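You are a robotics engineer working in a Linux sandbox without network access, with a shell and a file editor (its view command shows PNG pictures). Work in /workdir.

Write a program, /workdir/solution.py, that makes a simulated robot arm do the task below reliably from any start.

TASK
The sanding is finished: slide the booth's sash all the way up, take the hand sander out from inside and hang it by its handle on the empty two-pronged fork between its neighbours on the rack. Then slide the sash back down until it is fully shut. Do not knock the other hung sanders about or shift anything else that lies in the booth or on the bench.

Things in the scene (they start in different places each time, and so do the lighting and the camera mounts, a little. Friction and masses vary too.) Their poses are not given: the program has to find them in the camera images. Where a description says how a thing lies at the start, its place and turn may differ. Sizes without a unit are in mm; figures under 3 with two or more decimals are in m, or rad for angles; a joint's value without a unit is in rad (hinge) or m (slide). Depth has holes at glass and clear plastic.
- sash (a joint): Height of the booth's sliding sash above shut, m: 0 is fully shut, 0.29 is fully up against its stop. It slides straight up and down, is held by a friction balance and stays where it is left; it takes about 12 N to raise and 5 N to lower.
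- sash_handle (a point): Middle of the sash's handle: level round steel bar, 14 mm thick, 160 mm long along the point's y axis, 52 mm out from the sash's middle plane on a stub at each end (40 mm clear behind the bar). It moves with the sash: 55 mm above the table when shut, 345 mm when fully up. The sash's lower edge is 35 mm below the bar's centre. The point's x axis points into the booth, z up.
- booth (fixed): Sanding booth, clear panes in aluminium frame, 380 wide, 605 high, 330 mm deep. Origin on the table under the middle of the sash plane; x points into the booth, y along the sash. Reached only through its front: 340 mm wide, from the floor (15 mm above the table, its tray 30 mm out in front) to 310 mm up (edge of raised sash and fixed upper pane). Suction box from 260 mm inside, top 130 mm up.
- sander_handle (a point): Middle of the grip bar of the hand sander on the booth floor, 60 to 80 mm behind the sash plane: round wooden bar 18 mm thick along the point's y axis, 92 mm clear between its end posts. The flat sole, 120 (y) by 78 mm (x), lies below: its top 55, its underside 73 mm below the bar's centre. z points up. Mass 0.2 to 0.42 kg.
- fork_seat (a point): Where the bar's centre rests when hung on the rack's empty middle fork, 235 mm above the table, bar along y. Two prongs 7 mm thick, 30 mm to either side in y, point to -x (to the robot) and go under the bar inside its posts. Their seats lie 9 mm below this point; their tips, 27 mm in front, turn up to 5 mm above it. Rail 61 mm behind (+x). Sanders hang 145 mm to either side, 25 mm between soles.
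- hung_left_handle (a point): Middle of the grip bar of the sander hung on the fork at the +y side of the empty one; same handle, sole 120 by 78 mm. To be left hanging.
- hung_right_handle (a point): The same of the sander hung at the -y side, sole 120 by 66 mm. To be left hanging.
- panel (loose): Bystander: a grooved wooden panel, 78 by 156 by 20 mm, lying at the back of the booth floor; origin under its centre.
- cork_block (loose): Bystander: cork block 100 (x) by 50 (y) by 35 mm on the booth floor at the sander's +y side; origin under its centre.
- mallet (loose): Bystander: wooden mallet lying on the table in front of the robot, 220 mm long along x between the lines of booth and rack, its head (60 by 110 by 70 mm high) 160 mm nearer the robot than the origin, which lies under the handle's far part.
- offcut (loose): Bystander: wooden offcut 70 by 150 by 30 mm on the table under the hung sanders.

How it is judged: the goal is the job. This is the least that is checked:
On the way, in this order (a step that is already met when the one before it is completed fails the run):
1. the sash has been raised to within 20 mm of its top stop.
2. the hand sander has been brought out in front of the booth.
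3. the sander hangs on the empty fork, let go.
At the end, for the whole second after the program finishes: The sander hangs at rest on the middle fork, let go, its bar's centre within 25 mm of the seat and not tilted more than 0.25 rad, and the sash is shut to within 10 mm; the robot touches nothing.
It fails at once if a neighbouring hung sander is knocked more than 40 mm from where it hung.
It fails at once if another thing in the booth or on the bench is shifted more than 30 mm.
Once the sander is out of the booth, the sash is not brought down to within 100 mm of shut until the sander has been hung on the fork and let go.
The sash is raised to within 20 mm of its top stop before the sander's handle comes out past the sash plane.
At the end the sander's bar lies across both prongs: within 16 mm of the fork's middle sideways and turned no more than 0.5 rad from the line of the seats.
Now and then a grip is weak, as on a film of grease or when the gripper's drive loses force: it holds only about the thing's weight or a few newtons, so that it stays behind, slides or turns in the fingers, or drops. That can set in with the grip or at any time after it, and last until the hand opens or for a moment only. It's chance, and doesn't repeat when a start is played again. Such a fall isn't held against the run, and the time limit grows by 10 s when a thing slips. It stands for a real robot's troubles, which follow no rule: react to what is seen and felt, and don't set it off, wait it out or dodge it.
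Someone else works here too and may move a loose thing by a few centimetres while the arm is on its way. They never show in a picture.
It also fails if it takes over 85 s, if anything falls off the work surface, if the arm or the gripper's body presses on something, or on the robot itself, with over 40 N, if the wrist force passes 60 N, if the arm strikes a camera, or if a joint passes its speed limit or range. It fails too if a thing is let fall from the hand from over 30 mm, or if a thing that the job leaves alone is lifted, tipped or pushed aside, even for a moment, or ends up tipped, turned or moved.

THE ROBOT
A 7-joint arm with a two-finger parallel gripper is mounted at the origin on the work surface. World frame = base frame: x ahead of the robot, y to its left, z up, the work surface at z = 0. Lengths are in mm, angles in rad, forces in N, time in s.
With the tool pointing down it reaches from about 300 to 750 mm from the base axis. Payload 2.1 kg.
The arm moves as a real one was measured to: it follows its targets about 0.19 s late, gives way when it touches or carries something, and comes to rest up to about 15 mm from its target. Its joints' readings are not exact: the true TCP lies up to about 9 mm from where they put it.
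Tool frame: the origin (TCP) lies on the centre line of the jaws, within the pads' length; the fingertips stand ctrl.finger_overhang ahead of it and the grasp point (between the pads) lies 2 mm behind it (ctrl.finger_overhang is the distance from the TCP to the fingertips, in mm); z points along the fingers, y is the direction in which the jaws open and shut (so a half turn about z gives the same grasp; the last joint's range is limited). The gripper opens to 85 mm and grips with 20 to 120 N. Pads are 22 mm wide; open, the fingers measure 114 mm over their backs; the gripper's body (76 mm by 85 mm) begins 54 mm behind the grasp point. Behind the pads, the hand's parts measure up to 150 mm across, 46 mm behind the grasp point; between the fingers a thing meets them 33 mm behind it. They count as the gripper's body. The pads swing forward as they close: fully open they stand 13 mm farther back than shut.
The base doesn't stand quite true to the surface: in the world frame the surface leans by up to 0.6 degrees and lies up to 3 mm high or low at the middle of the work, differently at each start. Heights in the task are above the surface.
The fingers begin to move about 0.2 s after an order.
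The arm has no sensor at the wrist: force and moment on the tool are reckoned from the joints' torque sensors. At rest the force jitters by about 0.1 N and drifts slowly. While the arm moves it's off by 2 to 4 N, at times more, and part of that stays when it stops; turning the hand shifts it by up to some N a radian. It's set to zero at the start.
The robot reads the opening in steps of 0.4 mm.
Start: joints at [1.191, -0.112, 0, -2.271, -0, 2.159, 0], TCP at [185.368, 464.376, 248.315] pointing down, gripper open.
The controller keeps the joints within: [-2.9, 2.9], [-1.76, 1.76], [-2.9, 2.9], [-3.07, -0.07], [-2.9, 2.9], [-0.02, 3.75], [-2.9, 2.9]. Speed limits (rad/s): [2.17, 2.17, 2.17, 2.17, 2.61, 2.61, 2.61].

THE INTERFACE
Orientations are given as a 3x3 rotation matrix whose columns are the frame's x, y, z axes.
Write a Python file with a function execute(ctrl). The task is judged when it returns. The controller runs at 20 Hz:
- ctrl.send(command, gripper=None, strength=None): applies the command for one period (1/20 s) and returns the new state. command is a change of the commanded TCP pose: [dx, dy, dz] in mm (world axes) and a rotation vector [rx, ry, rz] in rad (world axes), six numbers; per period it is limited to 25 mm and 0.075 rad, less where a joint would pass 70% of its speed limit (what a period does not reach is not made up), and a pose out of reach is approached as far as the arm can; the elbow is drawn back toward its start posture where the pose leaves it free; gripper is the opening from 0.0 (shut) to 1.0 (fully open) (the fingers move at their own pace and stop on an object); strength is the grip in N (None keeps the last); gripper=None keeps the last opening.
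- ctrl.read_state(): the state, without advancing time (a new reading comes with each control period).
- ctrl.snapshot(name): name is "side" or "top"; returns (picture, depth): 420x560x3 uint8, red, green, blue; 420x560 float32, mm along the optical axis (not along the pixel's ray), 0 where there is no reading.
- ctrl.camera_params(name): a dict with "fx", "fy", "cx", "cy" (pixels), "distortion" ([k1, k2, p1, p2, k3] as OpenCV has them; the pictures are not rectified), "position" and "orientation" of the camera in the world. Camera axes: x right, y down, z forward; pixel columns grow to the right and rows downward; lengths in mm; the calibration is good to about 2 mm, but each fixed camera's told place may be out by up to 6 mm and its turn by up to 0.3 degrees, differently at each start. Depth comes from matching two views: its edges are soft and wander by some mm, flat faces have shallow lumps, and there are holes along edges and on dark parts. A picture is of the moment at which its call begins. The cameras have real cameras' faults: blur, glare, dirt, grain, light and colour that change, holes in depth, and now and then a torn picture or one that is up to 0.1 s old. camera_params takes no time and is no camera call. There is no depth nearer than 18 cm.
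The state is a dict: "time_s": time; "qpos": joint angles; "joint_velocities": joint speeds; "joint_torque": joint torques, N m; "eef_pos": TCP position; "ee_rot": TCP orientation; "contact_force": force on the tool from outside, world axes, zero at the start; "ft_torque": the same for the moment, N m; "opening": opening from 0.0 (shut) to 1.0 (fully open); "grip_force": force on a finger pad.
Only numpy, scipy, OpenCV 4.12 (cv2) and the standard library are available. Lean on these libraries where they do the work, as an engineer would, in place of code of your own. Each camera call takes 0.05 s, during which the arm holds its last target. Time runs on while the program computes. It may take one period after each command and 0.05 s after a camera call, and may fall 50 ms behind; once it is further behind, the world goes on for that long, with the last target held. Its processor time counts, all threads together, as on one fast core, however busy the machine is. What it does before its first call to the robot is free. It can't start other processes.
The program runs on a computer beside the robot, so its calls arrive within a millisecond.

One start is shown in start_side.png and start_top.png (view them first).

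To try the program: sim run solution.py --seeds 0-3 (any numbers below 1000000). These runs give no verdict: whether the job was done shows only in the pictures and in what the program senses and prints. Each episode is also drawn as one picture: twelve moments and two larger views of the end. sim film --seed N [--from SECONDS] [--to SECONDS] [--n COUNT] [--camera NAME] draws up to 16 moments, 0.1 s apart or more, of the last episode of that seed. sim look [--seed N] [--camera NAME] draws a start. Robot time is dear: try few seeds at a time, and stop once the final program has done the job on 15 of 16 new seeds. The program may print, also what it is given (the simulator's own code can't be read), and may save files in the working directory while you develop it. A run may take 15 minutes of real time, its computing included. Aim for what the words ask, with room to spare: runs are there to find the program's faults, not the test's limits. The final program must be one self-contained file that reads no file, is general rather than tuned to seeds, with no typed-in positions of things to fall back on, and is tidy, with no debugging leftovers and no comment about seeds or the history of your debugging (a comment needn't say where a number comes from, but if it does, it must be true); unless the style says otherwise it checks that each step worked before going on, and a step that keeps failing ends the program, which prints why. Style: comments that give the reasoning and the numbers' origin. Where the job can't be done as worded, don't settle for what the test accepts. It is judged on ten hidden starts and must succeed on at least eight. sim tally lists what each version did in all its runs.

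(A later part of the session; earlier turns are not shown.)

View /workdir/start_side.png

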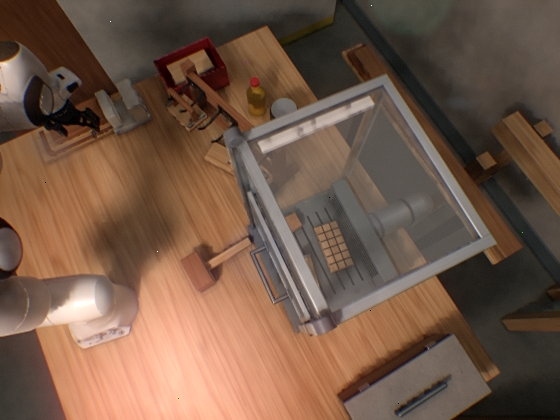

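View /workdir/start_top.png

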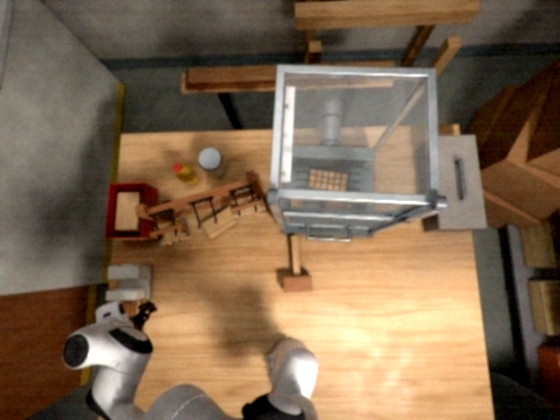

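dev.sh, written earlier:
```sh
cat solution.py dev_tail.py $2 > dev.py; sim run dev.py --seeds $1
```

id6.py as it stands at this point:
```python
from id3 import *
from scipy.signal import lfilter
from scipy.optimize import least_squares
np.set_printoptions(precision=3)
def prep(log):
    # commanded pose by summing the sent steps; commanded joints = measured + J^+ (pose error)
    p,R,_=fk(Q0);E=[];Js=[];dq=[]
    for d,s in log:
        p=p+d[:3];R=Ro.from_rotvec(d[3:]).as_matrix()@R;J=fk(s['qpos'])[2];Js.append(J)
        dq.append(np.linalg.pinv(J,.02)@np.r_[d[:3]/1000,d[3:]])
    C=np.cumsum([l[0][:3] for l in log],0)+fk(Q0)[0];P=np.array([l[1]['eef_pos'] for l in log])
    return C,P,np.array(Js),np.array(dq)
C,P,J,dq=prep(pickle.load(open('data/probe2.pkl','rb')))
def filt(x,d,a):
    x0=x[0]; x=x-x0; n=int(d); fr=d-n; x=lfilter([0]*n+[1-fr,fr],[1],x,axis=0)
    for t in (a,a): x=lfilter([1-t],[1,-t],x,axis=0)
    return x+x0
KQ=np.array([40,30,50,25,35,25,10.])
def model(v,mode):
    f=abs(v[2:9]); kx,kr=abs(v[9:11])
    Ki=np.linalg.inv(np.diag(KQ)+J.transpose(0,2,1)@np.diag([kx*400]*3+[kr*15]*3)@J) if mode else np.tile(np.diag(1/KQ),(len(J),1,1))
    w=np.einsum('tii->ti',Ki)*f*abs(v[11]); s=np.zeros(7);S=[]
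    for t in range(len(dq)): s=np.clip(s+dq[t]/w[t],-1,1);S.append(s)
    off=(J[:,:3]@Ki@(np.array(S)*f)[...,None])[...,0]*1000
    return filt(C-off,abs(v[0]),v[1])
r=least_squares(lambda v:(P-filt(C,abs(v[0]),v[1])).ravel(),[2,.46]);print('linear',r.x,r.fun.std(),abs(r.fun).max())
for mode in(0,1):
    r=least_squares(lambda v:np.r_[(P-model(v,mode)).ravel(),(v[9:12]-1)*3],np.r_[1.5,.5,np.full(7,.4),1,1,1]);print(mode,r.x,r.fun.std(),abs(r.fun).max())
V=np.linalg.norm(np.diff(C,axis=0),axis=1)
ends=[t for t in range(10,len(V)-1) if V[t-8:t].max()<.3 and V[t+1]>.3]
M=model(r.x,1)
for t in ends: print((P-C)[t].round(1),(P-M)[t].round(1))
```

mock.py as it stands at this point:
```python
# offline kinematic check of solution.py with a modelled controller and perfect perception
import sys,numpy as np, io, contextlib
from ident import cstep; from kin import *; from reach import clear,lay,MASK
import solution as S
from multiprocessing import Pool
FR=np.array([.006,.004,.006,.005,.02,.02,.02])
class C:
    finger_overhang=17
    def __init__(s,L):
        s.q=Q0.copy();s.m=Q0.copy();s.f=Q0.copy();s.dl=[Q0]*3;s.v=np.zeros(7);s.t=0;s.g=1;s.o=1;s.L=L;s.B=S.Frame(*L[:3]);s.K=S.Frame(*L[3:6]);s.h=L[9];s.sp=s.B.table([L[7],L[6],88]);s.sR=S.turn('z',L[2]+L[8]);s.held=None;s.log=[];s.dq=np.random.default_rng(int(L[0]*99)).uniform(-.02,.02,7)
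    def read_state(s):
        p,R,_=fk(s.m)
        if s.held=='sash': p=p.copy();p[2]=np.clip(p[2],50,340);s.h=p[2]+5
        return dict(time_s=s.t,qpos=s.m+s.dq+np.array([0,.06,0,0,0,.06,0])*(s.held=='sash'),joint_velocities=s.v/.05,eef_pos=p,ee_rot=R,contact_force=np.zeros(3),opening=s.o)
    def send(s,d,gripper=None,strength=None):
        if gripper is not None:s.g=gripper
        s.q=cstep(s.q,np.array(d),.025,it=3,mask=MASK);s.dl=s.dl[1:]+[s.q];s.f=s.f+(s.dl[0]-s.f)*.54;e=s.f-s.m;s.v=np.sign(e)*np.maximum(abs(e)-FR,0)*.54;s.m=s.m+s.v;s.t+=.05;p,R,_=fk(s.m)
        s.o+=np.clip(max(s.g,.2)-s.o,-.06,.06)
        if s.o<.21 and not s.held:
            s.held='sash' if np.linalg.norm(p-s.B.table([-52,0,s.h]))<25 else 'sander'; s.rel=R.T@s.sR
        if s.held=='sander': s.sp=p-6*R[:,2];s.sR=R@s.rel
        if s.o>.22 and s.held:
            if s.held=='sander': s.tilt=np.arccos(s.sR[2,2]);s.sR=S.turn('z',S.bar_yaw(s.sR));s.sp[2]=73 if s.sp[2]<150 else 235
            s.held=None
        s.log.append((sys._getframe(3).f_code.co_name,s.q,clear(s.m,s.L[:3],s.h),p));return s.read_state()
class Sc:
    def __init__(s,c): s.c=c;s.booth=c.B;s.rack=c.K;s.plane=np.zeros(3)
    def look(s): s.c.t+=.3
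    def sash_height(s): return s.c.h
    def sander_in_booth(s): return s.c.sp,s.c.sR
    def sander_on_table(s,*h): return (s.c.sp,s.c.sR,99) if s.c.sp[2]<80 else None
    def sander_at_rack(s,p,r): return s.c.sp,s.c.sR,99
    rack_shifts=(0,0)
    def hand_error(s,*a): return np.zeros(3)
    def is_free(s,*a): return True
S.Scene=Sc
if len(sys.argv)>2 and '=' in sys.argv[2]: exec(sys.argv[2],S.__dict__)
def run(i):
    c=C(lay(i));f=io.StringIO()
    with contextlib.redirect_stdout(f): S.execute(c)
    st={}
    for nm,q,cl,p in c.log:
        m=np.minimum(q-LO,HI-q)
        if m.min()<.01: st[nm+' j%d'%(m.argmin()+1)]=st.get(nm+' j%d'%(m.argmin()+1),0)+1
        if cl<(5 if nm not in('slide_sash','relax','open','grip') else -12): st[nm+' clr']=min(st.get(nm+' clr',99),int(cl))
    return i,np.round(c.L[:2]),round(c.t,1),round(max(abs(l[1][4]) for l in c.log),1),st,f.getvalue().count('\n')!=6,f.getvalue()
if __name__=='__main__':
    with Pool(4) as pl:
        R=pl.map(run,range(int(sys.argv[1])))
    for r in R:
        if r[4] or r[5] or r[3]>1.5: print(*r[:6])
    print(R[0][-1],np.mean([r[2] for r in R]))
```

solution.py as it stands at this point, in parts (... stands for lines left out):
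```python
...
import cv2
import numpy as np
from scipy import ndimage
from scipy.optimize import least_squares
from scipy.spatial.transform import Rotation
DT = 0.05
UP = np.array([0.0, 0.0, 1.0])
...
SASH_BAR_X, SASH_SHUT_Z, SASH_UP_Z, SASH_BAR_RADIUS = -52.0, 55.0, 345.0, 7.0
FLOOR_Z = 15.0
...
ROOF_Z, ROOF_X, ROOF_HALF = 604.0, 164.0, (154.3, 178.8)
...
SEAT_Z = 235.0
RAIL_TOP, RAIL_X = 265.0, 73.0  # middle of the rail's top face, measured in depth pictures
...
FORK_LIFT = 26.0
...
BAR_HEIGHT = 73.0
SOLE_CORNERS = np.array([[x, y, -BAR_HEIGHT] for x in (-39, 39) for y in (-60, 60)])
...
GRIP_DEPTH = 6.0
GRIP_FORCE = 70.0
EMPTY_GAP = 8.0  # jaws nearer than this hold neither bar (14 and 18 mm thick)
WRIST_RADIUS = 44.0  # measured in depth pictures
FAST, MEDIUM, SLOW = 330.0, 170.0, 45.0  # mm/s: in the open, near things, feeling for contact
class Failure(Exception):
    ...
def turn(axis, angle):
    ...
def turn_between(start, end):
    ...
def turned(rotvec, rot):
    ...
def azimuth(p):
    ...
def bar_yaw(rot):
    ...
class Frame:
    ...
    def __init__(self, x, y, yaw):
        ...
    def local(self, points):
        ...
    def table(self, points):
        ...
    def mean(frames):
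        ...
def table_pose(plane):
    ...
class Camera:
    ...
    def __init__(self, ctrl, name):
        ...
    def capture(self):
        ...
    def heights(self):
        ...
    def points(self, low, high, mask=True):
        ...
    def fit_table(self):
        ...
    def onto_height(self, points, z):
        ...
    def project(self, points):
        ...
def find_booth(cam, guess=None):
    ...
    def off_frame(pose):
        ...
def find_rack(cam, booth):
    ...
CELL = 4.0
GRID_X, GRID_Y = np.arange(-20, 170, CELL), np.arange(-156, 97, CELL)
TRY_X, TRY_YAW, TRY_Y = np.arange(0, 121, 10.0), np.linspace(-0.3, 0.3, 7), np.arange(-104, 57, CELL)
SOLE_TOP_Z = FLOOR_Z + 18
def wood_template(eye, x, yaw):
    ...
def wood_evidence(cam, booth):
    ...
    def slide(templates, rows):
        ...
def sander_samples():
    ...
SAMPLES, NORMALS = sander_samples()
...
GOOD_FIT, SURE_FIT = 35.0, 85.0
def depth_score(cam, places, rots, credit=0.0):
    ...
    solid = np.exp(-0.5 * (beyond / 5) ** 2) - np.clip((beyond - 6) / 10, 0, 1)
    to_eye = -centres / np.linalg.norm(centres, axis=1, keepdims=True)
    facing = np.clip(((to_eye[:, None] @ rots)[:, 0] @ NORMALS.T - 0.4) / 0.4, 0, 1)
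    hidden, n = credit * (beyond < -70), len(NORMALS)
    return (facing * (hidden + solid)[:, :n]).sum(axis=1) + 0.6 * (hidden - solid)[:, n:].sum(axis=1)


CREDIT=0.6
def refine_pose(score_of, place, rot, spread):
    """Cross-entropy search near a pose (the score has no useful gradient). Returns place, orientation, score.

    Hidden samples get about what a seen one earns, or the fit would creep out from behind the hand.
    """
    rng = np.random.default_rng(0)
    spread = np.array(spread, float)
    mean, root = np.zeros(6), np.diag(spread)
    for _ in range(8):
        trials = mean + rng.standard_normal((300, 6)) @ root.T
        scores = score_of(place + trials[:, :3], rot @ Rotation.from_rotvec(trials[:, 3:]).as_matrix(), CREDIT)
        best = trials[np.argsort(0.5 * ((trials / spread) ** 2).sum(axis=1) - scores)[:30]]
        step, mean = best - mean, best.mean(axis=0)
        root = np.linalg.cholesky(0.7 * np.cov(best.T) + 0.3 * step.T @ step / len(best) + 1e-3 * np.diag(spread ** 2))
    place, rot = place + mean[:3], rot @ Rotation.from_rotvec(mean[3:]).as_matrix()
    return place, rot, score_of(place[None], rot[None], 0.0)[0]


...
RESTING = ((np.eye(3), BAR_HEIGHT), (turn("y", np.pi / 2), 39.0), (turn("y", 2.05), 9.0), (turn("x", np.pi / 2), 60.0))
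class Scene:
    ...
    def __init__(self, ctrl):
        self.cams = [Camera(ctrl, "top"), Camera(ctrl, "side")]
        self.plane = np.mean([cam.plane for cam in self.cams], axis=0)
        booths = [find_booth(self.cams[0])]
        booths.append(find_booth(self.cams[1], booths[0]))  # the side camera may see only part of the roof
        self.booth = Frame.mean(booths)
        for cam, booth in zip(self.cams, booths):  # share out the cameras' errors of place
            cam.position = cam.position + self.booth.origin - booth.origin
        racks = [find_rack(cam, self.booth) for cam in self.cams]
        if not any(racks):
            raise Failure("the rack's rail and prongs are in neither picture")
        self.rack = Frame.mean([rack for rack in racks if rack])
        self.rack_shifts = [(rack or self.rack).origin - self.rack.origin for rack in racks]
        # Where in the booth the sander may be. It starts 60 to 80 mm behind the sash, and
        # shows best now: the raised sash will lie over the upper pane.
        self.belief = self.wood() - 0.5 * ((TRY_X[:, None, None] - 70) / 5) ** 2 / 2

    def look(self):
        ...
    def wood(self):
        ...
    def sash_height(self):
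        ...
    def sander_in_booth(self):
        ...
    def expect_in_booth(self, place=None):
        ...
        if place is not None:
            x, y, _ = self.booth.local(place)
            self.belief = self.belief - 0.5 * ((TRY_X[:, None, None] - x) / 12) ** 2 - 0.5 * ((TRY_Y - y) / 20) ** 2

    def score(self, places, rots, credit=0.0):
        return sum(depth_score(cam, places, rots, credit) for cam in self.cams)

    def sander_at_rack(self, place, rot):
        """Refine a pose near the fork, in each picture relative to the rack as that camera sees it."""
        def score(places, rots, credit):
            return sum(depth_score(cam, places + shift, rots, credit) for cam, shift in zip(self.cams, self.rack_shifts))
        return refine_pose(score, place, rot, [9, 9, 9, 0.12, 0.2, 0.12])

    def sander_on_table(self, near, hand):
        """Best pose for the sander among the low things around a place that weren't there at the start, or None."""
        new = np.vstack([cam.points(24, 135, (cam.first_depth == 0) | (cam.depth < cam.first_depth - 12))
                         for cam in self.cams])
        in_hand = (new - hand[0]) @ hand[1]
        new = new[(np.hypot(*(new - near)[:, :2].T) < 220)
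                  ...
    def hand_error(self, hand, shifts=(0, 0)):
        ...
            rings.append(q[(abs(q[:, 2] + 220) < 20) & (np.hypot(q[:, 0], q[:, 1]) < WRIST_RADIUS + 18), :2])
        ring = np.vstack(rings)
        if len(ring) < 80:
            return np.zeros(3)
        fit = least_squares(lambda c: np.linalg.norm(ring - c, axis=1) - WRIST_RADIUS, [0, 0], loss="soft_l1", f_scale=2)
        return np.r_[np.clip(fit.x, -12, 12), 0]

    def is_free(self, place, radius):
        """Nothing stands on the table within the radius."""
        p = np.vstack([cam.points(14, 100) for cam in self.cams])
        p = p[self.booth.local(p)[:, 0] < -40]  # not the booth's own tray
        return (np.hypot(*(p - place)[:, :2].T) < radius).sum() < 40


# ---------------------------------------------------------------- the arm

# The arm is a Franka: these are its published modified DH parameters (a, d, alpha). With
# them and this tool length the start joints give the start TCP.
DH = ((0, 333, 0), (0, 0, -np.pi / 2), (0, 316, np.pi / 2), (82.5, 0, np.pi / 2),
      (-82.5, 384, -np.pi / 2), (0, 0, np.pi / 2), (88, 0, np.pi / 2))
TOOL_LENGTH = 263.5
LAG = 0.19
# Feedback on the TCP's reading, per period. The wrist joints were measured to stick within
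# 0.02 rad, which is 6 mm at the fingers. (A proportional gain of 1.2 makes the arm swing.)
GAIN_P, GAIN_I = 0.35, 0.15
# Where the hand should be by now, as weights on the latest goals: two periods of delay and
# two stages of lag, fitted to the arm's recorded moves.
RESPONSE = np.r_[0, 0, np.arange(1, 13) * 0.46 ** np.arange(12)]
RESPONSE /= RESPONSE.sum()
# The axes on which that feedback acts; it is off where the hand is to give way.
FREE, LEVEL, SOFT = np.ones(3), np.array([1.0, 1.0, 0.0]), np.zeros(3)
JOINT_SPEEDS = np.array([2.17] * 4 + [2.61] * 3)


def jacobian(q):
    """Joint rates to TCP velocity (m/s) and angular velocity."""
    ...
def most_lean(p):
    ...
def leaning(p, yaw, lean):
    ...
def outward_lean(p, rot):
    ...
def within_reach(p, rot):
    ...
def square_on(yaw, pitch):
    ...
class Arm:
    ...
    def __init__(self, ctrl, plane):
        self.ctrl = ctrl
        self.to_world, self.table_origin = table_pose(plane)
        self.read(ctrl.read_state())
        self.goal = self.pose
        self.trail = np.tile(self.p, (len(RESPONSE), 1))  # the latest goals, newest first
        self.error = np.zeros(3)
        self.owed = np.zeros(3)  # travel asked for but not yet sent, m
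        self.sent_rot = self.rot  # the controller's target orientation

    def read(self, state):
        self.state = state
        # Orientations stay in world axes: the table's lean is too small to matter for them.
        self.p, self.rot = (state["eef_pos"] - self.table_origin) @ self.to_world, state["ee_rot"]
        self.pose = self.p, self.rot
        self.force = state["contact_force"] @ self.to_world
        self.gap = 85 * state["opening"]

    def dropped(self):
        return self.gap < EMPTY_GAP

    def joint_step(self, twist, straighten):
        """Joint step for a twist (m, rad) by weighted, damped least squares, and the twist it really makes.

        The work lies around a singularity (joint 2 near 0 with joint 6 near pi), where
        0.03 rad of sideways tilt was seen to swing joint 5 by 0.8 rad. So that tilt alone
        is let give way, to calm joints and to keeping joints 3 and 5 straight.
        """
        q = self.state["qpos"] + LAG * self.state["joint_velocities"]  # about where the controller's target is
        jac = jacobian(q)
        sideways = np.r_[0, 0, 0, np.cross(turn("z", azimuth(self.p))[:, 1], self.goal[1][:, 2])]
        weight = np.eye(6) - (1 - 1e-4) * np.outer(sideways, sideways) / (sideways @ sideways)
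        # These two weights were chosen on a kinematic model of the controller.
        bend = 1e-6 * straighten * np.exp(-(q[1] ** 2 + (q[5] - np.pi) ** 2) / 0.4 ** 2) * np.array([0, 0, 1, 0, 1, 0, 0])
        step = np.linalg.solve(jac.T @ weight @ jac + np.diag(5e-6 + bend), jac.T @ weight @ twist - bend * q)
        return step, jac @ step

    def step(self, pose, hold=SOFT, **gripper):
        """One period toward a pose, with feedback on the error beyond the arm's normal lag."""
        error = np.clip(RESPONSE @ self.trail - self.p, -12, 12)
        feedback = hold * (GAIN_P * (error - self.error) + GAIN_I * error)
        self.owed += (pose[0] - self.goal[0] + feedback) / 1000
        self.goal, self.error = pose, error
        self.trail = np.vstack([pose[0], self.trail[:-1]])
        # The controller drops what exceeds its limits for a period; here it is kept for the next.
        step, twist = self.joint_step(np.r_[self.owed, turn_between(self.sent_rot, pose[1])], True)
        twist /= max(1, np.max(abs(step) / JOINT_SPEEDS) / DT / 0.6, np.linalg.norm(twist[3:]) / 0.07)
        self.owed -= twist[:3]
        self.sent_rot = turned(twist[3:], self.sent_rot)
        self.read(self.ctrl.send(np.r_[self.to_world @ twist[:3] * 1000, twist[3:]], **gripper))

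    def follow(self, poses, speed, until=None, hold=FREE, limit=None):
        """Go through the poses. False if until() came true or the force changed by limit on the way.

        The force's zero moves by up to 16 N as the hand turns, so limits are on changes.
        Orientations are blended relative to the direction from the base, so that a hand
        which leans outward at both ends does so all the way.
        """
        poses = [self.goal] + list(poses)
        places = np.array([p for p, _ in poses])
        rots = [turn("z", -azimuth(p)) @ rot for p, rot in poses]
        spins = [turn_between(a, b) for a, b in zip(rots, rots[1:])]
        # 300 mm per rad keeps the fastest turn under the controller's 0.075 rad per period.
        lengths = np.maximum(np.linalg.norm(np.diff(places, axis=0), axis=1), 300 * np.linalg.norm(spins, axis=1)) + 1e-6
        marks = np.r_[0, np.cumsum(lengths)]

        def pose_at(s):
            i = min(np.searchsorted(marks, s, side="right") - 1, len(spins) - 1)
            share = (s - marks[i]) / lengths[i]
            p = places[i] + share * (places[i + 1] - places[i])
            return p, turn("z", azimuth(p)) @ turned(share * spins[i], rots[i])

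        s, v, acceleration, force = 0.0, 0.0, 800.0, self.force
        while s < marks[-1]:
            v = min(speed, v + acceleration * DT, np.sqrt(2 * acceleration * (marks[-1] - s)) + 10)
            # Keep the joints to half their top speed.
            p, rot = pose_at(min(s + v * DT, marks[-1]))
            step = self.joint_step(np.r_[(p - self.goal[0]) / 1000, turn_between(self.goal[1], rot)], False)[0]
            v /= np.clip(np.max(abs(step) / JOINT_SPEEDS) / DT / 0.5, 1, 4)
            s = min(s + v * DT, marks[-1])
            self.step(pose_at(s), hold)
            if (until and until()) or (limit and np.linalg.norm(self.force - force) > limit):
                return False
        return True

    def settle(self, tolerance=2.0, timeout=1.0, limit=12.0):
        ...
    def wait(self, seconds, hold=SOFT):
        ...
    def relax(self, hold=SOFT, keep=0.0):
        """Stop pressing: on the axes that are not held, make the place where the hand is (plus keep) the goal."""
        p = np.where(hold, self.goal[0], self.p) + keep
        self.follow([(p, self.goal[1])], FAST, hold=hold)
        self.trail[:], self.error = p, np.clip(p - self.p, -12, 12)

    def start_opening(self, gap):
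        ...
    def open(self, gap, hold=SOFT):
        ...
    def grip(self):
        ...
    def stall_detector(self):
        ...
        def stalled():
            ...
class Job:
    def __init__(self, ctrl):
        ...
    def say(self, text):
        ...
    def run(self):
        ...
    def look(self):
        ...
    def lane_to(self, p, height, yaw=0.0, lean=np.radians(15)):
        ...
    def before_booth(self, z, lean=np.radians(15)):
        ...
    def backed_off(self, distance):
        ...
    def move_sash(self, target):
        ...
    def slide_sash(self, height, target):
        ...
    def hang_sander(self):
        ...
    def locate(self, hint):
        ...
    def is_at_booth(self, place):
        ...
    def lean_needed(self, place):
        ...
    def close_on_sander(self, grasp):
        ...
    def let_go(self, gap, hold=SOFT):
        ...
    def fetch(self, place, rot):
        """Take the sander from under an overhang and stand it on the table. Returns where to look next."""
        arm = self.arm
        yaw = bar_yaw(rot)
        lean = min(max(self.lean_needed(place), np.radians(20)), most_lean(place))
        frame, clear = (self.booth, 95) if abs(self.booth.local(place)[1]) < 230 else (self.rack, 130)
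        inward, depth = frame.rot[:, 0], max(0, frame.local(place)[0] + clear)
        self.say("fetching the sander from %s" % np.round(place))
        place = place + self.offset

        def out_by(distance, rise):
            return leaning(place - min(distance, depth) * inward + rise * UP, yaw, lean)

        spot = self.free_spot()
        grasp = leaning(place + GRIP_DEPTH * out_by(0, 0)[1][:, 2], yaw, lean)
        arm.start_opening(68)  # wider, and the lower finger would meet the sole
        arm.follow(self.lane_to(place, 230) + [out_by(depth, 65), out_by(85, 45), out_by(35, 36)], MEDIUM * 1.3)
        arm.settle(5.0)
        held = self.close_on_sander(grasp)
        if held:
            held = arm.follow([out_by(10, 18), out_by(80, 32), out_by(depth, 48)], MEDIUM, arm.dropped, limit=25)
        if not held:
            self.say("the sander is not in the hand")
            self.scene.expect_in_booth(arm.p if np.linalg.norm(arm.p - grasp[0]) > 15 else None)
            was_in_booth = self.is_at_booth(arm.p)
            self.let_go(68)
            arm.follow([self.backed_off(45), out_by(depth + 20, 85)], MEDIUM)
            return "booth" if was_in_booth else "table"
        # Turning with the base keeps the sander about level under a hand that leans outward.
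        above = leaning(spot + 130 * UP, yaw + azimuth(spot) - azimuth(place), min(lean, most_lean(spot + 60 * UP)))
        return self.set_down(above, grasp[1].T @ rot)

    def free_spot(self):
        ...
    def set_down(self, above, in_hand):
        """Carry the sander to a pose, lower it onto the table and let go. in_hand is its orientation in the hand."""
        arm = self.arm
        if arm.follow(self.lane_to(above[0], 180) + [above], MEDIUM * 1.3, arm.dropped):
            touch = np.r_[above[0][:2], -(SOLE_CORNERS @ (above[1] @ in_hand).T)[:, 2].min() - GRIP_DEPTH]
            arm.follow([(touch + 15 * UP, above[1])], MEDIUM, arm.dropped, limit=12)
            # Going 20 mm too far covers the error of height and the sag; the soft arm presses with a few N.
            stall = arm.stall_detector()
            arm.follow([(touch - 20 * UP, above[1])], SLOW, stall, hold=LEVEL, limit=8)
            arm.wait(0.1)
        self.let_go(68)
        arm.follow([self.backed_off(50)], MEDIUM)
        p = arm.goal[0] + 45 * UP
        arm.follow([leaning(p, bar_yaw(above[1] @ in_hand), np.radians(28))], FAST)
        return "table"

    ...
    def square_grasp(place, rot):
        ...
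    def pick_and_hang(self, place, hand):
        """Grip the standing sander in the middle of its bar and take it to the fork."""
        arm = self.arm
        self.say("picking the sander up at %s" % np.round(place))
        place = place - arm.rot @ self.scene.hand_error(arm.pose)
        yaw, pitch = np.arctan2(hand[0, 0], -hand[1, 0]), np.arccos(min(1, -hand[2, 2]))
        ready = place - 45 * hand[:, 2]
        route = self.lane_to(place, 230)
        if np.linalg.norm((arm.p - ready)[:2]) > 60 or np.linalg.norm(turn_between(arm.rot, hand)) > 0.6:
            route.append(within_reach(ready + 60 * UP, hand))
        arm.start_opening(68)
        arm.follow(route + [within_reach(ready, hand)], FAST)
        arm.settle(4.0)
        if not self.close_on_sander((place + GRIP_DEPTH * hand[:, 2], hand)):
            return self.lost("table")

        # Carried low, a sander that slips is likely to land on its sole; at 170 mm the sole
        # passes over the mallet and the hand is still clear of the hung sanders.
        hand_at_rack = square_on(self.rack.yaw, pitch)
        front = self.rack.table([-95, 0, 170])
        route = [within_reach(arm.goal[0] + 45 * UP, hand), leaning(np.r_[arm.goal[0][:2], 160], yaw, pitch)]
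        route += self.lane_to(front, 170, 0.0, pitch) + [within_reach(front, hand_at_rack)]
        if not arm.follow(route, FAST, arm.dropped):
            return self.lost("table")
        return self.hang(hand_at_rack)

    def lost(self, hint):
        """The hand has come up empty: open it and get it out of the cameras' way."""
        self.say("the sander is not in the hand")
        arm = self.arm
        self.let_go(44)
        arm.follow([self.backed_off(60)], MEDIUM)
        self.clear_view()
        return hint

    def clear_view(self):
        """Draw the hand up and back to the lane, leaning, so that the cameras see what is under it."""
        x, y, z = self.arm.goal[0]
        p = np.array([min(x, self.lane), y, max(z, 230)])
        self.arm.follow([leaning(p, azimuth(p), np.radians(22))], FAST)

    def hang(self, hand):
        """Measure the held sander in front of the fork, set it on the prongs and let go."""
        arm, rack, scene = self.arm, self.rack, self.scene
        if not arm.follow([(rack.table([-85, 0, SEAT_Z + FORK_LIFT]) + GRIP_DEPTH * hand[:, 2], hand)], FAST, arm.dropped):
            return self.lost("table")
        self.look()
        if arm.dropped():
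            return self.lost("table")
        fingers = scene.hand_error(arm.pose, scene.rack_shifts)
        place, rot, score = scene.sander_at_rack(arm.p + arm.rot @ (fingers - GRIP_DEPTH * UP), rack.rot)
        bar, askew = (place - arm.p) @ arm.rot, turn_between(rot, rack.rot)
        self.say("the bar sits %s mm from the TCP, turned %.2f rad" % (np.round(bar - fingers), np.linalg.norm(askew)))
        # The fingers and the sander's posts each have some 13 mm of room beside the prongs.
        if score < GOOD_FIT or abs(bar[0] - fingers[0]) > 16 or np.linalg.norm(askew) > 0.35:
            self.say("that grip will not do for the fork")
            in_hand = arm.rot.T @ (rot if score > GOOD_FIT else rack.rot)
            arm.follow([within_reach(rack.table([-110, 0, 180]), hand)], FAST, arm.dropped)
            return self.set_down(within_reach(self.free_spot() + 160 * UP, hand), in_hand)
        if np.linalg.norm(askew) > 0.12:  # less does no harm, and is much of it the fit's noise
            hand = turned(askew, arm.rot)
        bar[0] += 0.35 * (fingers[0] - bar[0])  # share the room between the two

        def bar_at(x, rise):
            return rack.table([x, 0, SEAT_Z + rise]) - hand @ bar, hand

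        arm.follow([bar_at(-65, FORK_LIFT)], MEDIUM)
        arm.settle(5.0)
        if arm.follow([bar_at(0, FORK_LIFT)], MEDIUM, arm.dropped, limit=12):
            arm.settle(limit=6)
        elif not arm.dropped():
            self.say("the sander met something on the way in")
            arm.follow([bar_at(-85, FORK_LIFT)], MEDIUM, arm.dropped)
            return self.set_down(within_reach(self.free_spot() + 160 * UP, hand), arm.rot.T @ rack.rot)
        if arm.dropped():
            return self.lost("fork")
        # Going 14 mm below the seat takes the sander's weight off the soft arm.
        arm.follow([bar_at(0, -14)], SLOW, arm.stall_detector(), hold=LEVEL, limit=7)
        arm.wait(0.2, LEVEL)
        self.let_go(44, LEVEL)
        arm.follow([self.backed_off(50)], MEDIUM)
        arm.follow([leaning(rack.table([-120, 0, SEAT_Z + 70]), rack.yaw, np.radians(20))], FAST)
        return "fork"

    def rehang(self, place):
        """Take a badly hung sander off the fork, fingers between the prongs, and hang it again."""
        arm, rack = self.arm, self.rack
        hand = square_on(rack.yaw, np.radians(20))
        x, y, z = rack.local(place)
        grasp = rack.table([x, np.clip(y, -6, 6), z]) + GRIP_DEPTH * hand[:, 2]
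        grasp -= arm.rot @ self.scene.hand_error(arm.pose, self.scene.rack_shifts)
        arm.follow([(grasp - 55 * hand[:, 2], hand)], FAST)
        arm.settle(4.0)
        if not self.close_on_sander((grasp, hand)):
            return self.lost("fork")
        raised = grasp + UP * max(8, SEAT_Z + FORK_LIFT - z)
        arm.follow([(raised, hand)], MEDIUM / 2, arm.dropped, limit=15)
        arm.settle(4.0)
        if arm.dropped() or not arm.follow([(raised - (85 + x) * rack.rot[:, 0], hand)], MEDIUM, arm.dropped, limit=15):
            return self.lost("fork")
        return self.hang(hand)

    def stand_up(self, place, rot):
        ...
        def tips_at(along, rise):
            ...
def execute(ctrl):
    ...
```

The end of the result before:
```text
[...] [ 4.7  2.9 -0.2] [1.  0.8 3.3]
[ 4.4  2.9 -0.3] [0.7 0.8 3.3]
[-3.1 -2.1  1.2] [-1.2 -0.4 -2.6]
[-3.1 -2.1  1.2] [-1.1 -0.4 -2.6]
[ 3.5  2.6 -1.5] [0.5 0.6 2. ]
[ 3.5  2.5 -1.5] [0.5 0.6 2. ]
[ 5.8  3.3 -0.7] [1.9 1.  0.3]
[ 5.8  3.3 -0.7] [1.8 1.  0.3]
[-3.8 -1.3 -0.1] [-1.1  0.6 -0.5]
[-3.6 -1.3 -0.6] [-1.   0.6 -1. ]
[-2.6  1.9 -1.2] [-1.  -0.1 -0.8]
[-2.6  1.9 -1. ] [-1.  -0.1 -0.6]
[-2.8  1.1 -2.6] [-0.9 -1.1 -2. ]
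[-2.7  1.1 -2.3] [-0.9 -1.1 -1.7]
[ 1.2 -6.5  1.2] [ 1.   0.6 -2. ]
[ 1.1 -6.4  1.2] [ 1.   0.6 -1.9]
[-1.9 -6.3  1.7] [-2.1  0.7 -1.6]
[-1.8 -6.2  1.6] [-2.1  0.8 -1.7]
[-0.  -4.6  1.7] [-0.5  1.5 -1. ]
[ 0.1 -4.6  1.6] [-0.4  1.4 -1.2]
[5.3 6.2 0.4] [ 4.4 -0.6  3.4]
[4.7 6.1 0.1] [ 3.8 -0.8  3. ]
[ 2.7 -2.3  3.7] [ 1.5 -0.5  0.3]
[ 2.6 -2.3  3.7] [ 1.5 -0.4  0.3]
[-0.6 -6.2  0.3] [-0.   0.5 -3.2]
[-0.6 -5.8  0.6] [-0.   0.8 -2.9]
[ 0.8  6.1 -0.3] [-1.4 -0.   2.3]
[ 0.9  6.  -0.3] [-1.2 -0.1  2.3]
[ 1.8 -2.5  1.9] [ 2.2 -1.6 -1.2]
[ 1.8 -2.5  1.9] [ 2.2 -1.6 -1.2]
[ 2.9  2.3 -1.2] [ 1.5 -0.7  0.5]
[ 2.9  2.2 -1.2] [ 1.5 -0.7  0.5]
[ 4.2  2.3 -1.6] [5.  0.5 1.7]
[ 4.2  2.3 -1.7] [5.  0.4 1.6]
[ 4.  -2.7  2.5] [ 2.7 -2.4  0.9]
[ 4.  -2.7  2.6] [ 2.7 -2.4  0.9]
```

```bash
cd /workdir; cat > id7.py <<'E'
exec(open('id6.py').read().split("C,P,J,dq=prep")[0])
def filt(x,d,a):
    x0=x[0]; x=x-x0; n=int(d); fr=d-n; x=lfilter([0]*n+[1-fr,fr],[1],x,axis=0)
    for t in (a,a): x=lfilter([1-t],[1,-t],x,axis=0)
    return x+x0
KQ=np.array([40,30,50,25,35,25,10.])
sets=[]
for log in (pickle.load(open('data/probe2.pkl','rb')),logs[0],logs[4]):
    ok=np.array([l[1]['opening']>.4 for l in log]); ok&=np.convolve(~ok,np.ones(25))[:len(ok)]==0
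    C,P,J,dq=prep(log); sp=np.r_[0,np.linalg.norm(np.diff(P,axis=0),axis=1)]; sets.append((C,P,J,dq,ok/(1+sp/4)))
def model(v,D):
    C,P,J,dq,ok=D
    f=v[2:9]; kx,kr=v[9:11]
    Ki=np.linalg.inv(np.diag(KQ)+J.transpose(0,2,1)@np.diag([kx*400]*3+[kr*15]*3)@J)
    s=np.zeros(7);S=[]
    for t in range(len(dq)):
        if MODE==0: s=np.clip(s+dq[t]/v[11],-1,1)
        else: s=np.clip(s+np.linalg.solve(Ki[t],dq[t])/f*v[11]*100,-1,1)
        S.append(s)
    off=(J[:,:3]@Ki@(np.array(S)*f)[...,None])[...,0]*1000
    return filt(C-off,v[0],v[1])
print('none',[(((D[1]-filt(D[0],3,.4))*D[4][:,None]).std(0)) for D in sets])
for MODE in(0,1):
    r=least_squares(lambda v:np.concatenate([((D[1]-model(v,D))*D[4][:,None]).ravel() for D in sets]),np.r_[2.5,.4,np.full(7,.6),1,1,.01],bounds=([0,0]+[.02]*7+[0,0,.001],[5,.9]+[3]*7+[4,4,.05]),x_scale='jac',max_nfev=40)
    print(MODE,r.x,[((D[1]-model(r.x,D))*D[4][:,None]).std(0) for D in sets])
E
OMP_NUM_THREADS=1 python3 id7.py
```

```text
none [array([2.031, 2.801, 1.269]), array([1.151, 1.975, 1.106]), array([1.681, 1.838, 0.708])]
0 [3.741 0.12  0.632 1.1   0.227 1.073 3.    0.987 3.    1.809 0.002 0.01 ] [array([1.391, 1.291, 1.033]), array([1.007, 1.756, 1.322]), array([0.853, 1.202, 0.639])]
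1 [3.6   0.154 0.199 0.684 0.02  0.167 1.485 0.983 0.02  0.959 0.413 0.016] [array([1.513, 1.977, 1.299]), array([1.124, 1.806, 1.563]), array([1.179, 1.414, 0.643])]
```

```bash
cd /workdir; python3 - <<'E'
exec(open('ed.py').read())
between("# Feedback on the TCP","# The axes on which",'''# Where the hand should be by now, as weights on the latest goals: three periods of delay
# and two stages of lag, fitted to the arm's recorded moves.
RESPONSE = np.r_[0, 0, 0, np.arange(1, 9) * 0.3 ** np.arange(8)]
RESPONSE /= RESPONSE.sum()
# Joint friction holds the hand up to 7 mm short. Fitted to the same moves, this model of it
# (N m per joint, against springs at the joints, N m/rad, and at the TCP, N/m) explains
# about half. The numbers are a curve fit, not the arm's real constants.
FRICTION = np.array([0.6, 1.1, 0.2, 1.1, 3.0, 1.0, 3.0])
JOINT_SPRINGS, TCP_SPRING = np.diag([40.0, 30, 50, 25, 35, 25, 10]), 720.0
# Feedback on the TCP's reading takes the rest. Gains per period; more makes the arm hunt.
GAIN_P, GAIN_I = 0.25, 0.08
FF=1
''')
rep('''        self.owed += (pose[0] - self.goal[0] + feedback) / 1000
''','''        travel = (pose[0] - self.goal[0] + feedback) / 1000
        self.owed += travel + FF*self.friction_lead(np.r_[travel, turn_between(self.goal[1], pose[1])])
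''')
rep('''    def step(self, pose''','''    def friction_lead(self, twist):
        """The change (m) in how far the target has to lead the hand to overcome friction."""
        self.sliding = np.clip(self.sliding + self.joint_step(twist, False)[0] / 0.01, -1, 1)
        jac = jacobian(self.state["qpos"])[:3]
        lead = jac @ np.linalg.solve(JOINT_SPRINGS + TCP_SPRING * jac.T @ jac, FRICTION * self.sliding)
        change, self.lead = lead - self.lead, lead
        return change

    def step(self, pose''')
rep("        self.error = np.zeros(3)\n","        self.error, self.lead = np.zeros(3), np.zeros(3)\n        self.sliding = np.zeros(7)  # the way each joint last turned, -1 to 1\n")
rep("np.clip(RESPONSE @ self.trail - self.p, -12, 12)","np.clip(RESPONSE @ self.trail - self.p, -8, 8)")
rep("np.clip(p - self.p, -12, 12)","np.clip(p - self.p, -8, 8)")
save()
E
cat > probe_body.py <<'E'

def execute(ctrl):
    global FF,GAIN_P,GAIN_I
    np.set_printoptions(precision=1,suppress=True)
    a=Arm(ctrl,np.zeros(3)); h=square_on(1.3-.5,.33); c=np.array([130,440,260.]); a.follow([(c,h)],FAST); a.wait(.5)
    u=h[:,2]*[1,1,0]; u/=np.linalg.norm(u)
    for FF,GAIN_P,GAIN_I in ((1,.25,.08),(0,.25,.08),(.7,.4,.1)):
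        out=[]
        for d,v in ((c-60*u-90*UP,FAST),(c-50*u,FAST),(c-30*u+[8,-5,0],MEDIUM),(c+35*u+[8,-5,0],MEDIUM),(c+35*u+[8,-5,-35],SLOW)):
            a.follow([(d,h)],v); E=[]
            for i in range(16): a.wait(DT,FREE); E.append(np.linalg.norm(a.p-d))
            out.append(np.array(E)[[3,5,7,11,15]])
        print(FF,GAIN_P,GAIN_I,*out)
E
cat solution.py probe_body.py > probe.py; sim run probe.py --seeds 5 | head -8
```

```text
seed 5: ran (24.25 s)
  peaks (forces smoothed over 0.04 s; joint_speed as a share of its limit): {'wrist_N': 2.21, 'joint_speed': 0.46}
  printed:
    1 0.25 0.08 [5.9 6.3 5.2 2.1 1.2] [5.7 9.  7.5 3.1 2.6] [5.5 2.1 2.8 2.9 2.8] [5.6 2.4 5.4 4.9 4.1] [1.3 1.4 1.4 1.4 1.3]
    0 0.25 0.08 [3.5 2.8 2.6 2.9 2.9] [5.7 8.4 7.7 2.8 2.3] [13.7  9.9  7.2  4.5  3.3] [5.5 2.4 5.5 5.8 5.7] [1.8 0.9 0.6 0.4 0.4]
    0.7 0.4 0.1 [3.1 4.7 3.9 2.8 1.6] [5.8 9.5 6.8 3.7 4.5] [5.8 1.1 2.  2.2 2. ] [4.6 3.7 6.7 5.1 5.4] [0.5 0.8 0.8 0.8 0.8]
seed 5 drawn, picture: /workdir/pics/film_40_5.png
1 run
```

```bash
cd /workdir; python3 - <<'E'
exec(open('ed.py').read())
between("# Joint friction holds the hand","# The axes on which",'''# Feedback on the TCP's reading, per period, against sag and joint friction (measured: up
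# to 7 mm). Much more gain makes the arm hunt.
GAIN_P, GAIN_I = 0.3, 0.13
''')
between("    def friction_lead","    def step(self, pose","")
between("        feedback = hold *","        self.goal, self.error = pose",'''        # At speed the error is mostly that of the lag's model, and is not to be summed up.
        pace = np.linalg.norm(self.trail[0] - self.trail[5]) / (5 * DT)
        feedback = hold * (GAIN_P * (error - self.error) + GAIN_I / (1 + pace / 50) * error)
        self.owed += (pose[0] - self.goal[0] + feedback) / 1000
''')
rep("        self.error, self.lead = np.zeros(3), np.zeros(3)\n        self.sliding = np.zeros(7)  # the way each joint last turned, -1 to 1\n","        self.error = np.zeros(3)\n")
rep("        s, v, acceleration, force = 0.0, 0.0, 800.0, self.force","        s, v, force = 0.0, 0.0, self.force")
rep("            v = min(speed, v + acceleration * DT, np.sqrt(2 * acceleration * (marks[-1] - s)) + 10)","            # 900 mm/s^2 to speed up; braking at 500 limits the soft arm's overshoot.\n            v = min(speed, v + 900 * DT, np.sqrt(2 * 500 * (marks[-1] - s)) + 5)")
rep("CREDIT=0.6\n",""); rep(", CREDIT)",", 0.4)")
rep("Hidden samples get about what a seen one earns, or the fit would creep out from behind the hand.","Hidden samples get some credit, or the fit would creep out from behind the hand.")
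rep('''    def sander_at_rack(self, place, rot):
        """Refine a pose near the fork, in each picture relative to the rack as that camera sees it."""
''','''    def sander_at_rack(self, place, rot):
        """Refine a pose near the fork, in each picture relative to the rack as that camera sees it.

        A half-hidden sander shows its turn poorly, so the expected one stands unless
        another fits clearly better.
        """
''')
rep("        return refine_pose(score, place, rot, [9, 9, 9, 0.12, 0.2, 0.12])\n",'''        as_expected = refine_pose(score, place, rot, [9, 9, 9, 0.01, 0.04, 0.01])
        otherwise = refine_pose(score, place, rot, [10, 10, 10, 0.15, 0.25, 0.12])
        return otherwise if otherwise[2] > as_expected[2] + 14 else as_expected
''')
# weak grip
rep('''    def dropped(self):
        return self.gap < EMPTY_GAP
''','''    def dropped(self):
        return self.gap < EMPTY_GAP

    def slipping(self):
        """The hand is empty, or the pads' force has fallen far below what was ordered."""
        return self.dropped() or self.state["grip_force"] < 0.6 * GRIP_FORCE
''')
between("        if not self.close_on_sander((place + GRIP_DEPTH * hand[:, 2], hand)):","        # Carried low",'''        if not self.close_on_sander((place + GRIP_DEPTH * hand[:, 2], hand)):
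            return self.lost("table")
        in_hand = arm.rot.T @ turn("z", yaw)

''')
rep('''        if not arm.follow(route, FAST, arm.dropped):
            return self.lost("table")
        return self.hang(hand_at_rack)
''','''        if not arm.follow(route, FAST, arm.slipping):
            return self.put_down_here()
        return self.hang(hand_at_rack, in_hand)

    def put_down_here(self):
        """The grip is failing over the table: get the sander down before it falls, beside anything in the way."""
        arm = self.arm
        if not arm.dropped():
            self.say("the grip is weak")
            spots = arm.p * LEVEL + np.outer([0, 40, -40, 80, -80, 120, -120, 160, -160], [0, np.sign(arm.goal[0][1] - arm.p[1] + 1e-9), 0])
            spot = next((p for p in spots if self.scene.was_free(p, 85)), spots[0])
            route = [within_reach(spot + arm.p[2] * UP, arm.rot), within_reach(spot + (BAR_HEIGHT - GRIP_DEPTH) * UP, arm.rot)]
            arm.follow(route, FAST, arm.dropped, limit=12)
            arm.wait(0.3)
        return self.lost("table")
''')
between("    def hang(self","        # Going 14 mm below",'''    def hang(self, hand, in_hand):
        """Measure the held sander in front of the fork, set it on the prongs and let go.

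        in_hand is the sander's orientation in the hand when it was gripped.
        """
        arm, rack, scene = self.arm, self.rack, self.scene
        bar = -GRIP_DEPTH * UP  # its centre in the hand

        def bar_at(x, rise):
            return rack.table([x, 0, SEAT_Z + rise]) - hand @ bar, hand

        for _ in range(2):
            if arm.follow([bar_at(-85, FORK_LIFT)], FAST, arm.slipping):
                self.look()
            if arm.slipping():
                return self.put_down_here()
            fingers = scene.hand_error(arm.pose, scene.rack_shifts)
            place, rot, score = scene.sander_at_rack(arm.p + arm.rot @ (fingers - GRIP_DEPTH * UP), arm.rot @ in_hand)
            bar, askew = (place - arm.p) @ arm.rot, turn_between(rot, rack.rot)
            self.say("the bar sits %s mm from the TCP, turned %.2f rad" % (np.round(bar - fingers), np.linalg.norm(askew)))
            # The fingers and the sander's posts each have some 13 mm of room beside the prongs.
            if score < GOOD_FIT or abs(bar[0] - fingers[0]) > 16 or np.linalg.norm(askew) > 0.35:
                break
            in_hand = arm.rot.T @ rot
            hand = turned(askew, arm.rot) if np.linalg.norm(askew) > 0.1 else hand  # less does no harm
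            bar[0] += 0.35 * (fingers[0] - bar[0])  # share the room between the two
            arm.follow([bar_at(-65, FORK_LIFT)], MEDIUM, arm.slipping)
            arm.settle(4.0, 0.6)
            if arm.slipping():
                return self.put_down_here()
            # From here on the fork is the nearest safe place, however weak the grip.
            if arm.follow([bar_at(0, FORK_LIFT)], MEDIUM * 0.7, arm.dropped, limit=12):
                return self.lower_onto_fork(bar_at(0, -14))
            if arm.dropped():
                return self.lost("fork")
            self.say("the sander met something on the way in")
        self.say("that grip will not do for the fork")
        arm.follow([within_reach(rack.table([-110, 0, 180]), hand)], FAST, arm.slipping)
        return self.set_down(within_reach(self.free_spot() + 160 * UP, hand), in_hand)

    def lower_onto_fork(self, below_seat):
        arm, rack = self.arm, self.rack
        arm.settle(3.0, 0.6, limit=6)
''')
rep("        # Going 14 mm below the seat takes","        # Aiming below the seat takes")
rep("arm.follow([bar_at(0, -14)], SLOW,","arm.follow([below_seat], SLOW,")
rep("        return self.hang(hand)\n","        return self.hang(hand, in_hand)\n")
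rep("        raised = grasp + UP","        in_hand = arm.rot.T @ rack.rot\n        raised = grasp + UP")
between("    def is_free(self","# ---------------------------------------------------------------- the arm",'''    def is_free(self, place, radius):
        """Nothing low, in the latest pictures or the first, stands on the table within the radius."""
        p = np.vstack([self.clutter] + [cam.points(14, 100) for cam in self.cams])
        p = p[self.booth.local(p)[:, 0] < -40]  # not the booth's own tray
        return (np.hypot(*(p - place)[:, :2].T) < radius).sum() < 40

    def was_free(self, place, radius):
        return (np.hypot(*(self.clutter - place)[:, :2].T) < radius).sum() < 40


''')
rep("        # Where in the booth the sander may be.","        self.clutter = np.vstack([cam.points(14, 100) for cam in self.cams])\n        # Where in the booth the sander may be.")
rep("out_by(depth, 48)], MEDIUM, arm.dropped, limit=25)","out_by(depth, 48)], MEDIUM, arm.slipping, limit=25)")
rep('''            self.say("the sander is not in the hand")
            self.scene.expect_in_booth(arm.p if np.linalg.norm(arm.p - grasp[0]) > 15 else None)
''','''            self.say("the sander is not held")
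            if not arm.dropped():  # weak or blocked: put it back down where it is
                floor = FLOOR_Z if self.is_at_booth(arm.p + 10 * inward) else 0.0
                arm.follow([(np.r_[arm.p[:2], floor + BAR_HEIGHT - GRIP_DEPTH], arm.goal[1])], MEDIUM, limit=10)
                arm.wait(0.2)
            self.scene.expect_in_booth(arm.p if touched else None)
''')
rep('''        held = self.close_on_sander(grasp)
''','''        held = touched = self.close_on_sander(grasp)
''')
rep('''        if arm.follow(self.lane_to(above[0], 180) + [above], MEDIUM * 1.3, arm.dropped):
            touch = np.r_[above[0][:2], -(SOLE_CORNERS @ (above[1] @ in_hand).T)[:, 2].min() - GRIP_DEPTH]
            arm.follow([(touch + 15 * UP, above[1])], MEDIUM, arm.dropped, limit=12)
            # Going 20 mm too far covers the error of height and the sag; the soft arm presses with a few N.
            stall = arm.stall_detector()
            arm.follow([(touch - 20 * UP, above[1])], SLOW, stall, hold=LEVEL, limit=8)
            arm.wait(0.1)
''','''        if not arm.follow(self.lane_to(above[0], 180) + [above], MEDIUM * 1.3, arm.slipping):
            return self.put_down_here()
        touch = np.r_[above[0][:2], -(SOLE_CORNERS @ (above[1] @ in_hand).T)[:, 2].min() - GRIP_DEPTH]
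        arm.follow([(touch + 15 * UP, above[1])], MEDIUM, arm.dropped, limit=12)
        # Aiming 20 mm too low covers the error of height and the sag; the soft arm presses with a few N.
        arm.follow([(touch - 20 * UP, above[1])], SLOW, arm.stall_detector(), hold=LEVEL, limit=7)
        arm.wait(0.1)
''')
rep('''        self.say("the sander is not in the hand")
        arm = self.arm''','''        self.say("the sander is not held")
        arm = self.arm''')
rep("The hand has come up empty: open it","The hand has lost the sander or put it down: open it")
save()
s=open('mock.py').read()
s=s.replace("opening=s.o)","opening=s.o,grip_force=68)").replace("s.dl=[Q0]*3","s.dl=[Q0]*4").replace("(s.dl[0]-s.f)*.54","(s.dl[0]-s.f)*.7").replace("0)*.54","0)*.7")
open('mock.py','w').write(s)
E
OMP_NUM_THREADS=1 python3 mock.py 80;  bash dev.sh 5-10 | grep -v drawn
```

```text
0 [470. 183.] 39.7 0.6 {'close_on_sander clr': 4, 'fetch clr': 0} False
1 [ 483. -315.] 42.7 0.8 {'close_on_sander clr': 4} False
12 [489. 315.] 42.0 0.8 {'close_on_sander clr': 2, 'fetch clr': 1} False
43 [468. 139.] 41.2 0.5 {'fetch clr': 4} False
54 [ 475. -231.] 41.4 0.5 {'fetch clr': 2} False
60 [ 472. -135.] 41.9 0.7 {'fetch clr': 4} False
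63 [ 490. -323.] 43.0 0.4 {'close_on_sander clr': 4} False
  9.5 s: the sash is 290 mm above shut
 11.2 s: fetching the sander from [540. 163.  88.]
 19.8 s: picking the sander up at [362. 267.  73.]
 26.2 s: the bar sits [ 0.  0. -6.] mm from the TCP, turned 0.06 rad
 30.8 s: the sander hangs [-0.  2.  0.] mm from the seat
 39.7 s: the sash is 0 mm above shut
 40.84125
seed 5: ran (48.79 s, 0.09 s of it while the program computed)
  peaks (forces smoothed over 0.04 s; joint_speed as a share of its limit): {'wrist_N': 25.62, 'joint_speed': 0.65}
  printed:
    booth [ 473.45 -243.41    0.  ] rack [517.61 286.72   0.  ]
     12.5 s: the sash is 291 mm above shut
     14.2 s: fetching the sander from [ 543. -287.   88.]
           table fit (array([ 343.2 , -247.13,   72.45]), array([-0.02,  0.01,  0.02]), 109)
     24.0 s: picking the sander up at [ 343. -247.   72.]
           rack fit [-92.23  -3.85 259.95] [ 0.   -0.01 -0.  ] 71
     31.4 s: the bar sits [ 8.  4. -7.] mm from the TCP, turned 0.01 rad
           rack fit [  1.01  -4.61 233.23] [-0.    0.02  0.01] 114
     37.4 s: the sander hangs [ 1. -5. -2.] mm from the seat
     47.5 s: the sash is -2 mm above shut
    offset [ 8.06 -0.29  4.69] qmin [-0.77 -0.86 -0.41 -3.02 -0.46  2.   -0.  ] qmax [ 1.19  0.5   0.93 -2.08  0.61  3.7   2.56]
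    file 4735
seed 6: ran (47.13 s, 0.08 s of it while the program computed)
  peaks (forces smoothed over 0.04 s; joint_speed as a share of its limit): {'wrist_N': 25.24, 'joint_speed': 0.56}
  printed:
    booth [559.73 207.88   0.  ] rack [ 485.22 -251.76    0.  ]
     11.5 s: the sash is 290 mm above shut
     13.2 s: fetching the sander from [622. 211.  88.]
           table fit (array([436.49, 256.15,  71.95]), array([-0.01,  0.02,  0.4 ]), 90)
     22.9 s: picking the sander up at [436. 256.  72.]
           rack fit [-87.25  11.59 262.83] [-0.01 -0.01 -0.01] 87
     29.9 s: the bar sits [-8. -1. -8.] mm from the TCP, turned 0.02 rad
           rack fit [ -0.36   2.96 234.09] [-0.   -0.01  0.  ] 117
     35.6 s: the sander hangs [-0.  3. -1.] mm from the seat
     45.8 s: the sash is -1 mm above shut
    offset [ 7.11 -0.15  4.1 ] qmin [-0.56 -0.82 -0.81 -2.91 -0.37  2.05 -0.  ] qmax [ 1.19  0.51  0.4  -2.27  0.32  3.61  2.04]
    file 5597
seed 7: ran (47.78 s, 0.08 s of it while the program computed)
  peaks (forces smoothed over 0.04 s; joint_speed as a share of its limit): {'wrist_N': 25.38, 'joint_speed': 0.5}
  printed:
    booth [ 546.14 -313.01    0.  ] rack [532.48 184.59   0.  ]
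     12.5 s: the sash is 291 mm above shut
     14.2 s: fetching the sander from [ 605. -356.   88.]
           table fit (array([ 416.83, -246.62,   73.35]), array([ 0.01, -0.  , -0.06]), 97)
     23.9 s: picking the sander up at [ 417. -247.   73.]
           rack fit [-88.31   1.8  259.15] [ 0.    0.02 -0.  ] 71
     30.5 s: the bar sits [ 2. -1. -6.] mm from the TCP, turned 0.02 rad
           rack fit [ -3.8   -3.33 234.86] [-0.   -0.01  0.01] 122
     36.4 s: the sander hangs [-4. -3. -0.] mm from the seat
     46.5 s: the sash is -1 mm above shut
    offset [ 6.2  -0.27  3.58] qmin [-0.71 -0.72 -0.47 -2.89 -0.26  2.07  0.  ] qmax [ 1.19  0.62  0.67 -2.13  0.6   3.6   2.15]
    file 5461
seed 8: ran (49.23 s, 0.07 s of it while the program computed)
  peaks (forces smoothed over 0.04 s; joint_speed as a share of its limit): {'wrist_N': 25.71, 'joint_speed': 0.54}
  printed:
    booth [487.71 319.7    0.  ] rack [ 507.78 -293.93    0.  ]
     12.5 s: the sash is 290 mm above shut
     14.2 s: fetching the sander from [559. 286.  88.]
           table fit (array([363.12, 247.02,  72.24]), array([-0.02,  0.03,  0.03]), 105)
     24.1 s: picking the sander up at [363. 247.  72.]
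           rack fit [-88.93   3.34 260.  ] [-0.01 -0.02 -0.  ] 71
     31.3 s: the bar sits [-10.  -0.  -7.] mm from the TCP, turned 0.02 rad
           rack fit [ -1.95   0.15 233.71] [-0.    0.02  0.  ] 134
     37.3 s: the sander hangs [-2.  0. -1.] mm from the seat
     47.9 s: the sash is -2 mm above shut
    offset [6.93 0.31 4.  ] qmin [-0.56 -0.79 -0.79 -2.99 -0.59  2.04 -0.  ] qmax [ 1.19  0.5   0.45 -2.16  0.32  3.67  2.66]
    file 4877
seed 9: ran (56.78 s, 0.07 s of it while the program computed)
  peaks (forces smoothed over 0.04 s; joint_speed as a share of its limit): {'wrist_N': 23.85, 'joint_speed': 0.53}
  printed:
    booth [ 576.97 -252.49    0.  ] rack [546.72 262.25   0.  ]
     12.1 s: the sash is 290 mm above shut
     13.8 s: fetching the sander from [ 649. -306.   88.]
           table fit (array([ 454.  , -258.53,   72.57]), array([-0.01,  0.02,  0.07]), 96)
     23.7 s: picking the sander up at [ 454. -259.   73.]
     27.5 s: the grip is weak
     28.5 s: the sander is not held
           table fit (array([ 459.34, -369.58,   72.38]), array([-0.01,  0.01,  0.04]), 114)
     31.3 s: picking the sander up at [ 459. -370.   72.]
           rack fit [-87.07  -2.3  258.09] [-0.01  0.    0.  ] 74
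     39.3 s: the bar sits [ 5.  1. -6.] mm from the TCP, turned 0.01 rad
           rack fit [  0.13  -4.86 233.82] [-0.01 -0.01  0.01] 113
     45.2 s: the sander hangs [ 0. -5. -1.] mm from the seat
     55.5 s: the sash is -1 mm above shut
    offset [5.04 0.23 2.91] qmin [-0.79 -0.62 -0.43 -2.78 -0.24  2.09 -0.  ] qmax [ 1.19  0.66  0.56 -2.03  0.4   3.63  2.19]
    file 5770
seed 10: ran (55.53 s, 0.13 s of it while the program computed)
  peaks (forces smoothed over 0.04 s; joint_speed as a share of its limit): {'wrist_N': 25.52, 'joint_speed': 0.62}
  printed:
    booth [476.64 281.57   0.  ] rack [ 492.82 -243.56    0.  ]
     11.7 s: the sash is 291 mm above shut
     13.4 s: fetching the sander from [555. 247.  88.]
           table fit (array([353.25, 257.09,  72.86]), array([0.  , 0.01, 0.31]), 112)
     23.6 s: picking the sander up at [353. 257.  73.]
     27.1 s: the grip is weak
     28.0 s: the sander is not held
           table fit (array([357.41, 179.03,  72.01]), array([0.01, 0.03, 0.28]), 119)
     30.8 s: picking the sander up at [357. 179.  72.]
           rack fit [-89.84  10.58 258.84] [-0.05 -0.06 -0.  ] 88
     37.9 s: the bar sits [-6. -2. -7.] mm from the TCP, turned 0.08 rad
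           rack fit [ -1.07   0.43 233.18] [ 0.   -0.   -0.01] 129
     43.7 s: the sander hangs [-1.  0. -2.] mm from the seat
     54.2 s: the sash is -1 mm above shut
    offset [ 7.66 -0.41  4.35] qmin [-0.53 -0.89 -0.52 -3.03 -0.72  2.   -0.  ] qmax [ 1.19  0.45  0.46 -2.27  0.33  3.66  2.46]
    file 4766
6 run
```

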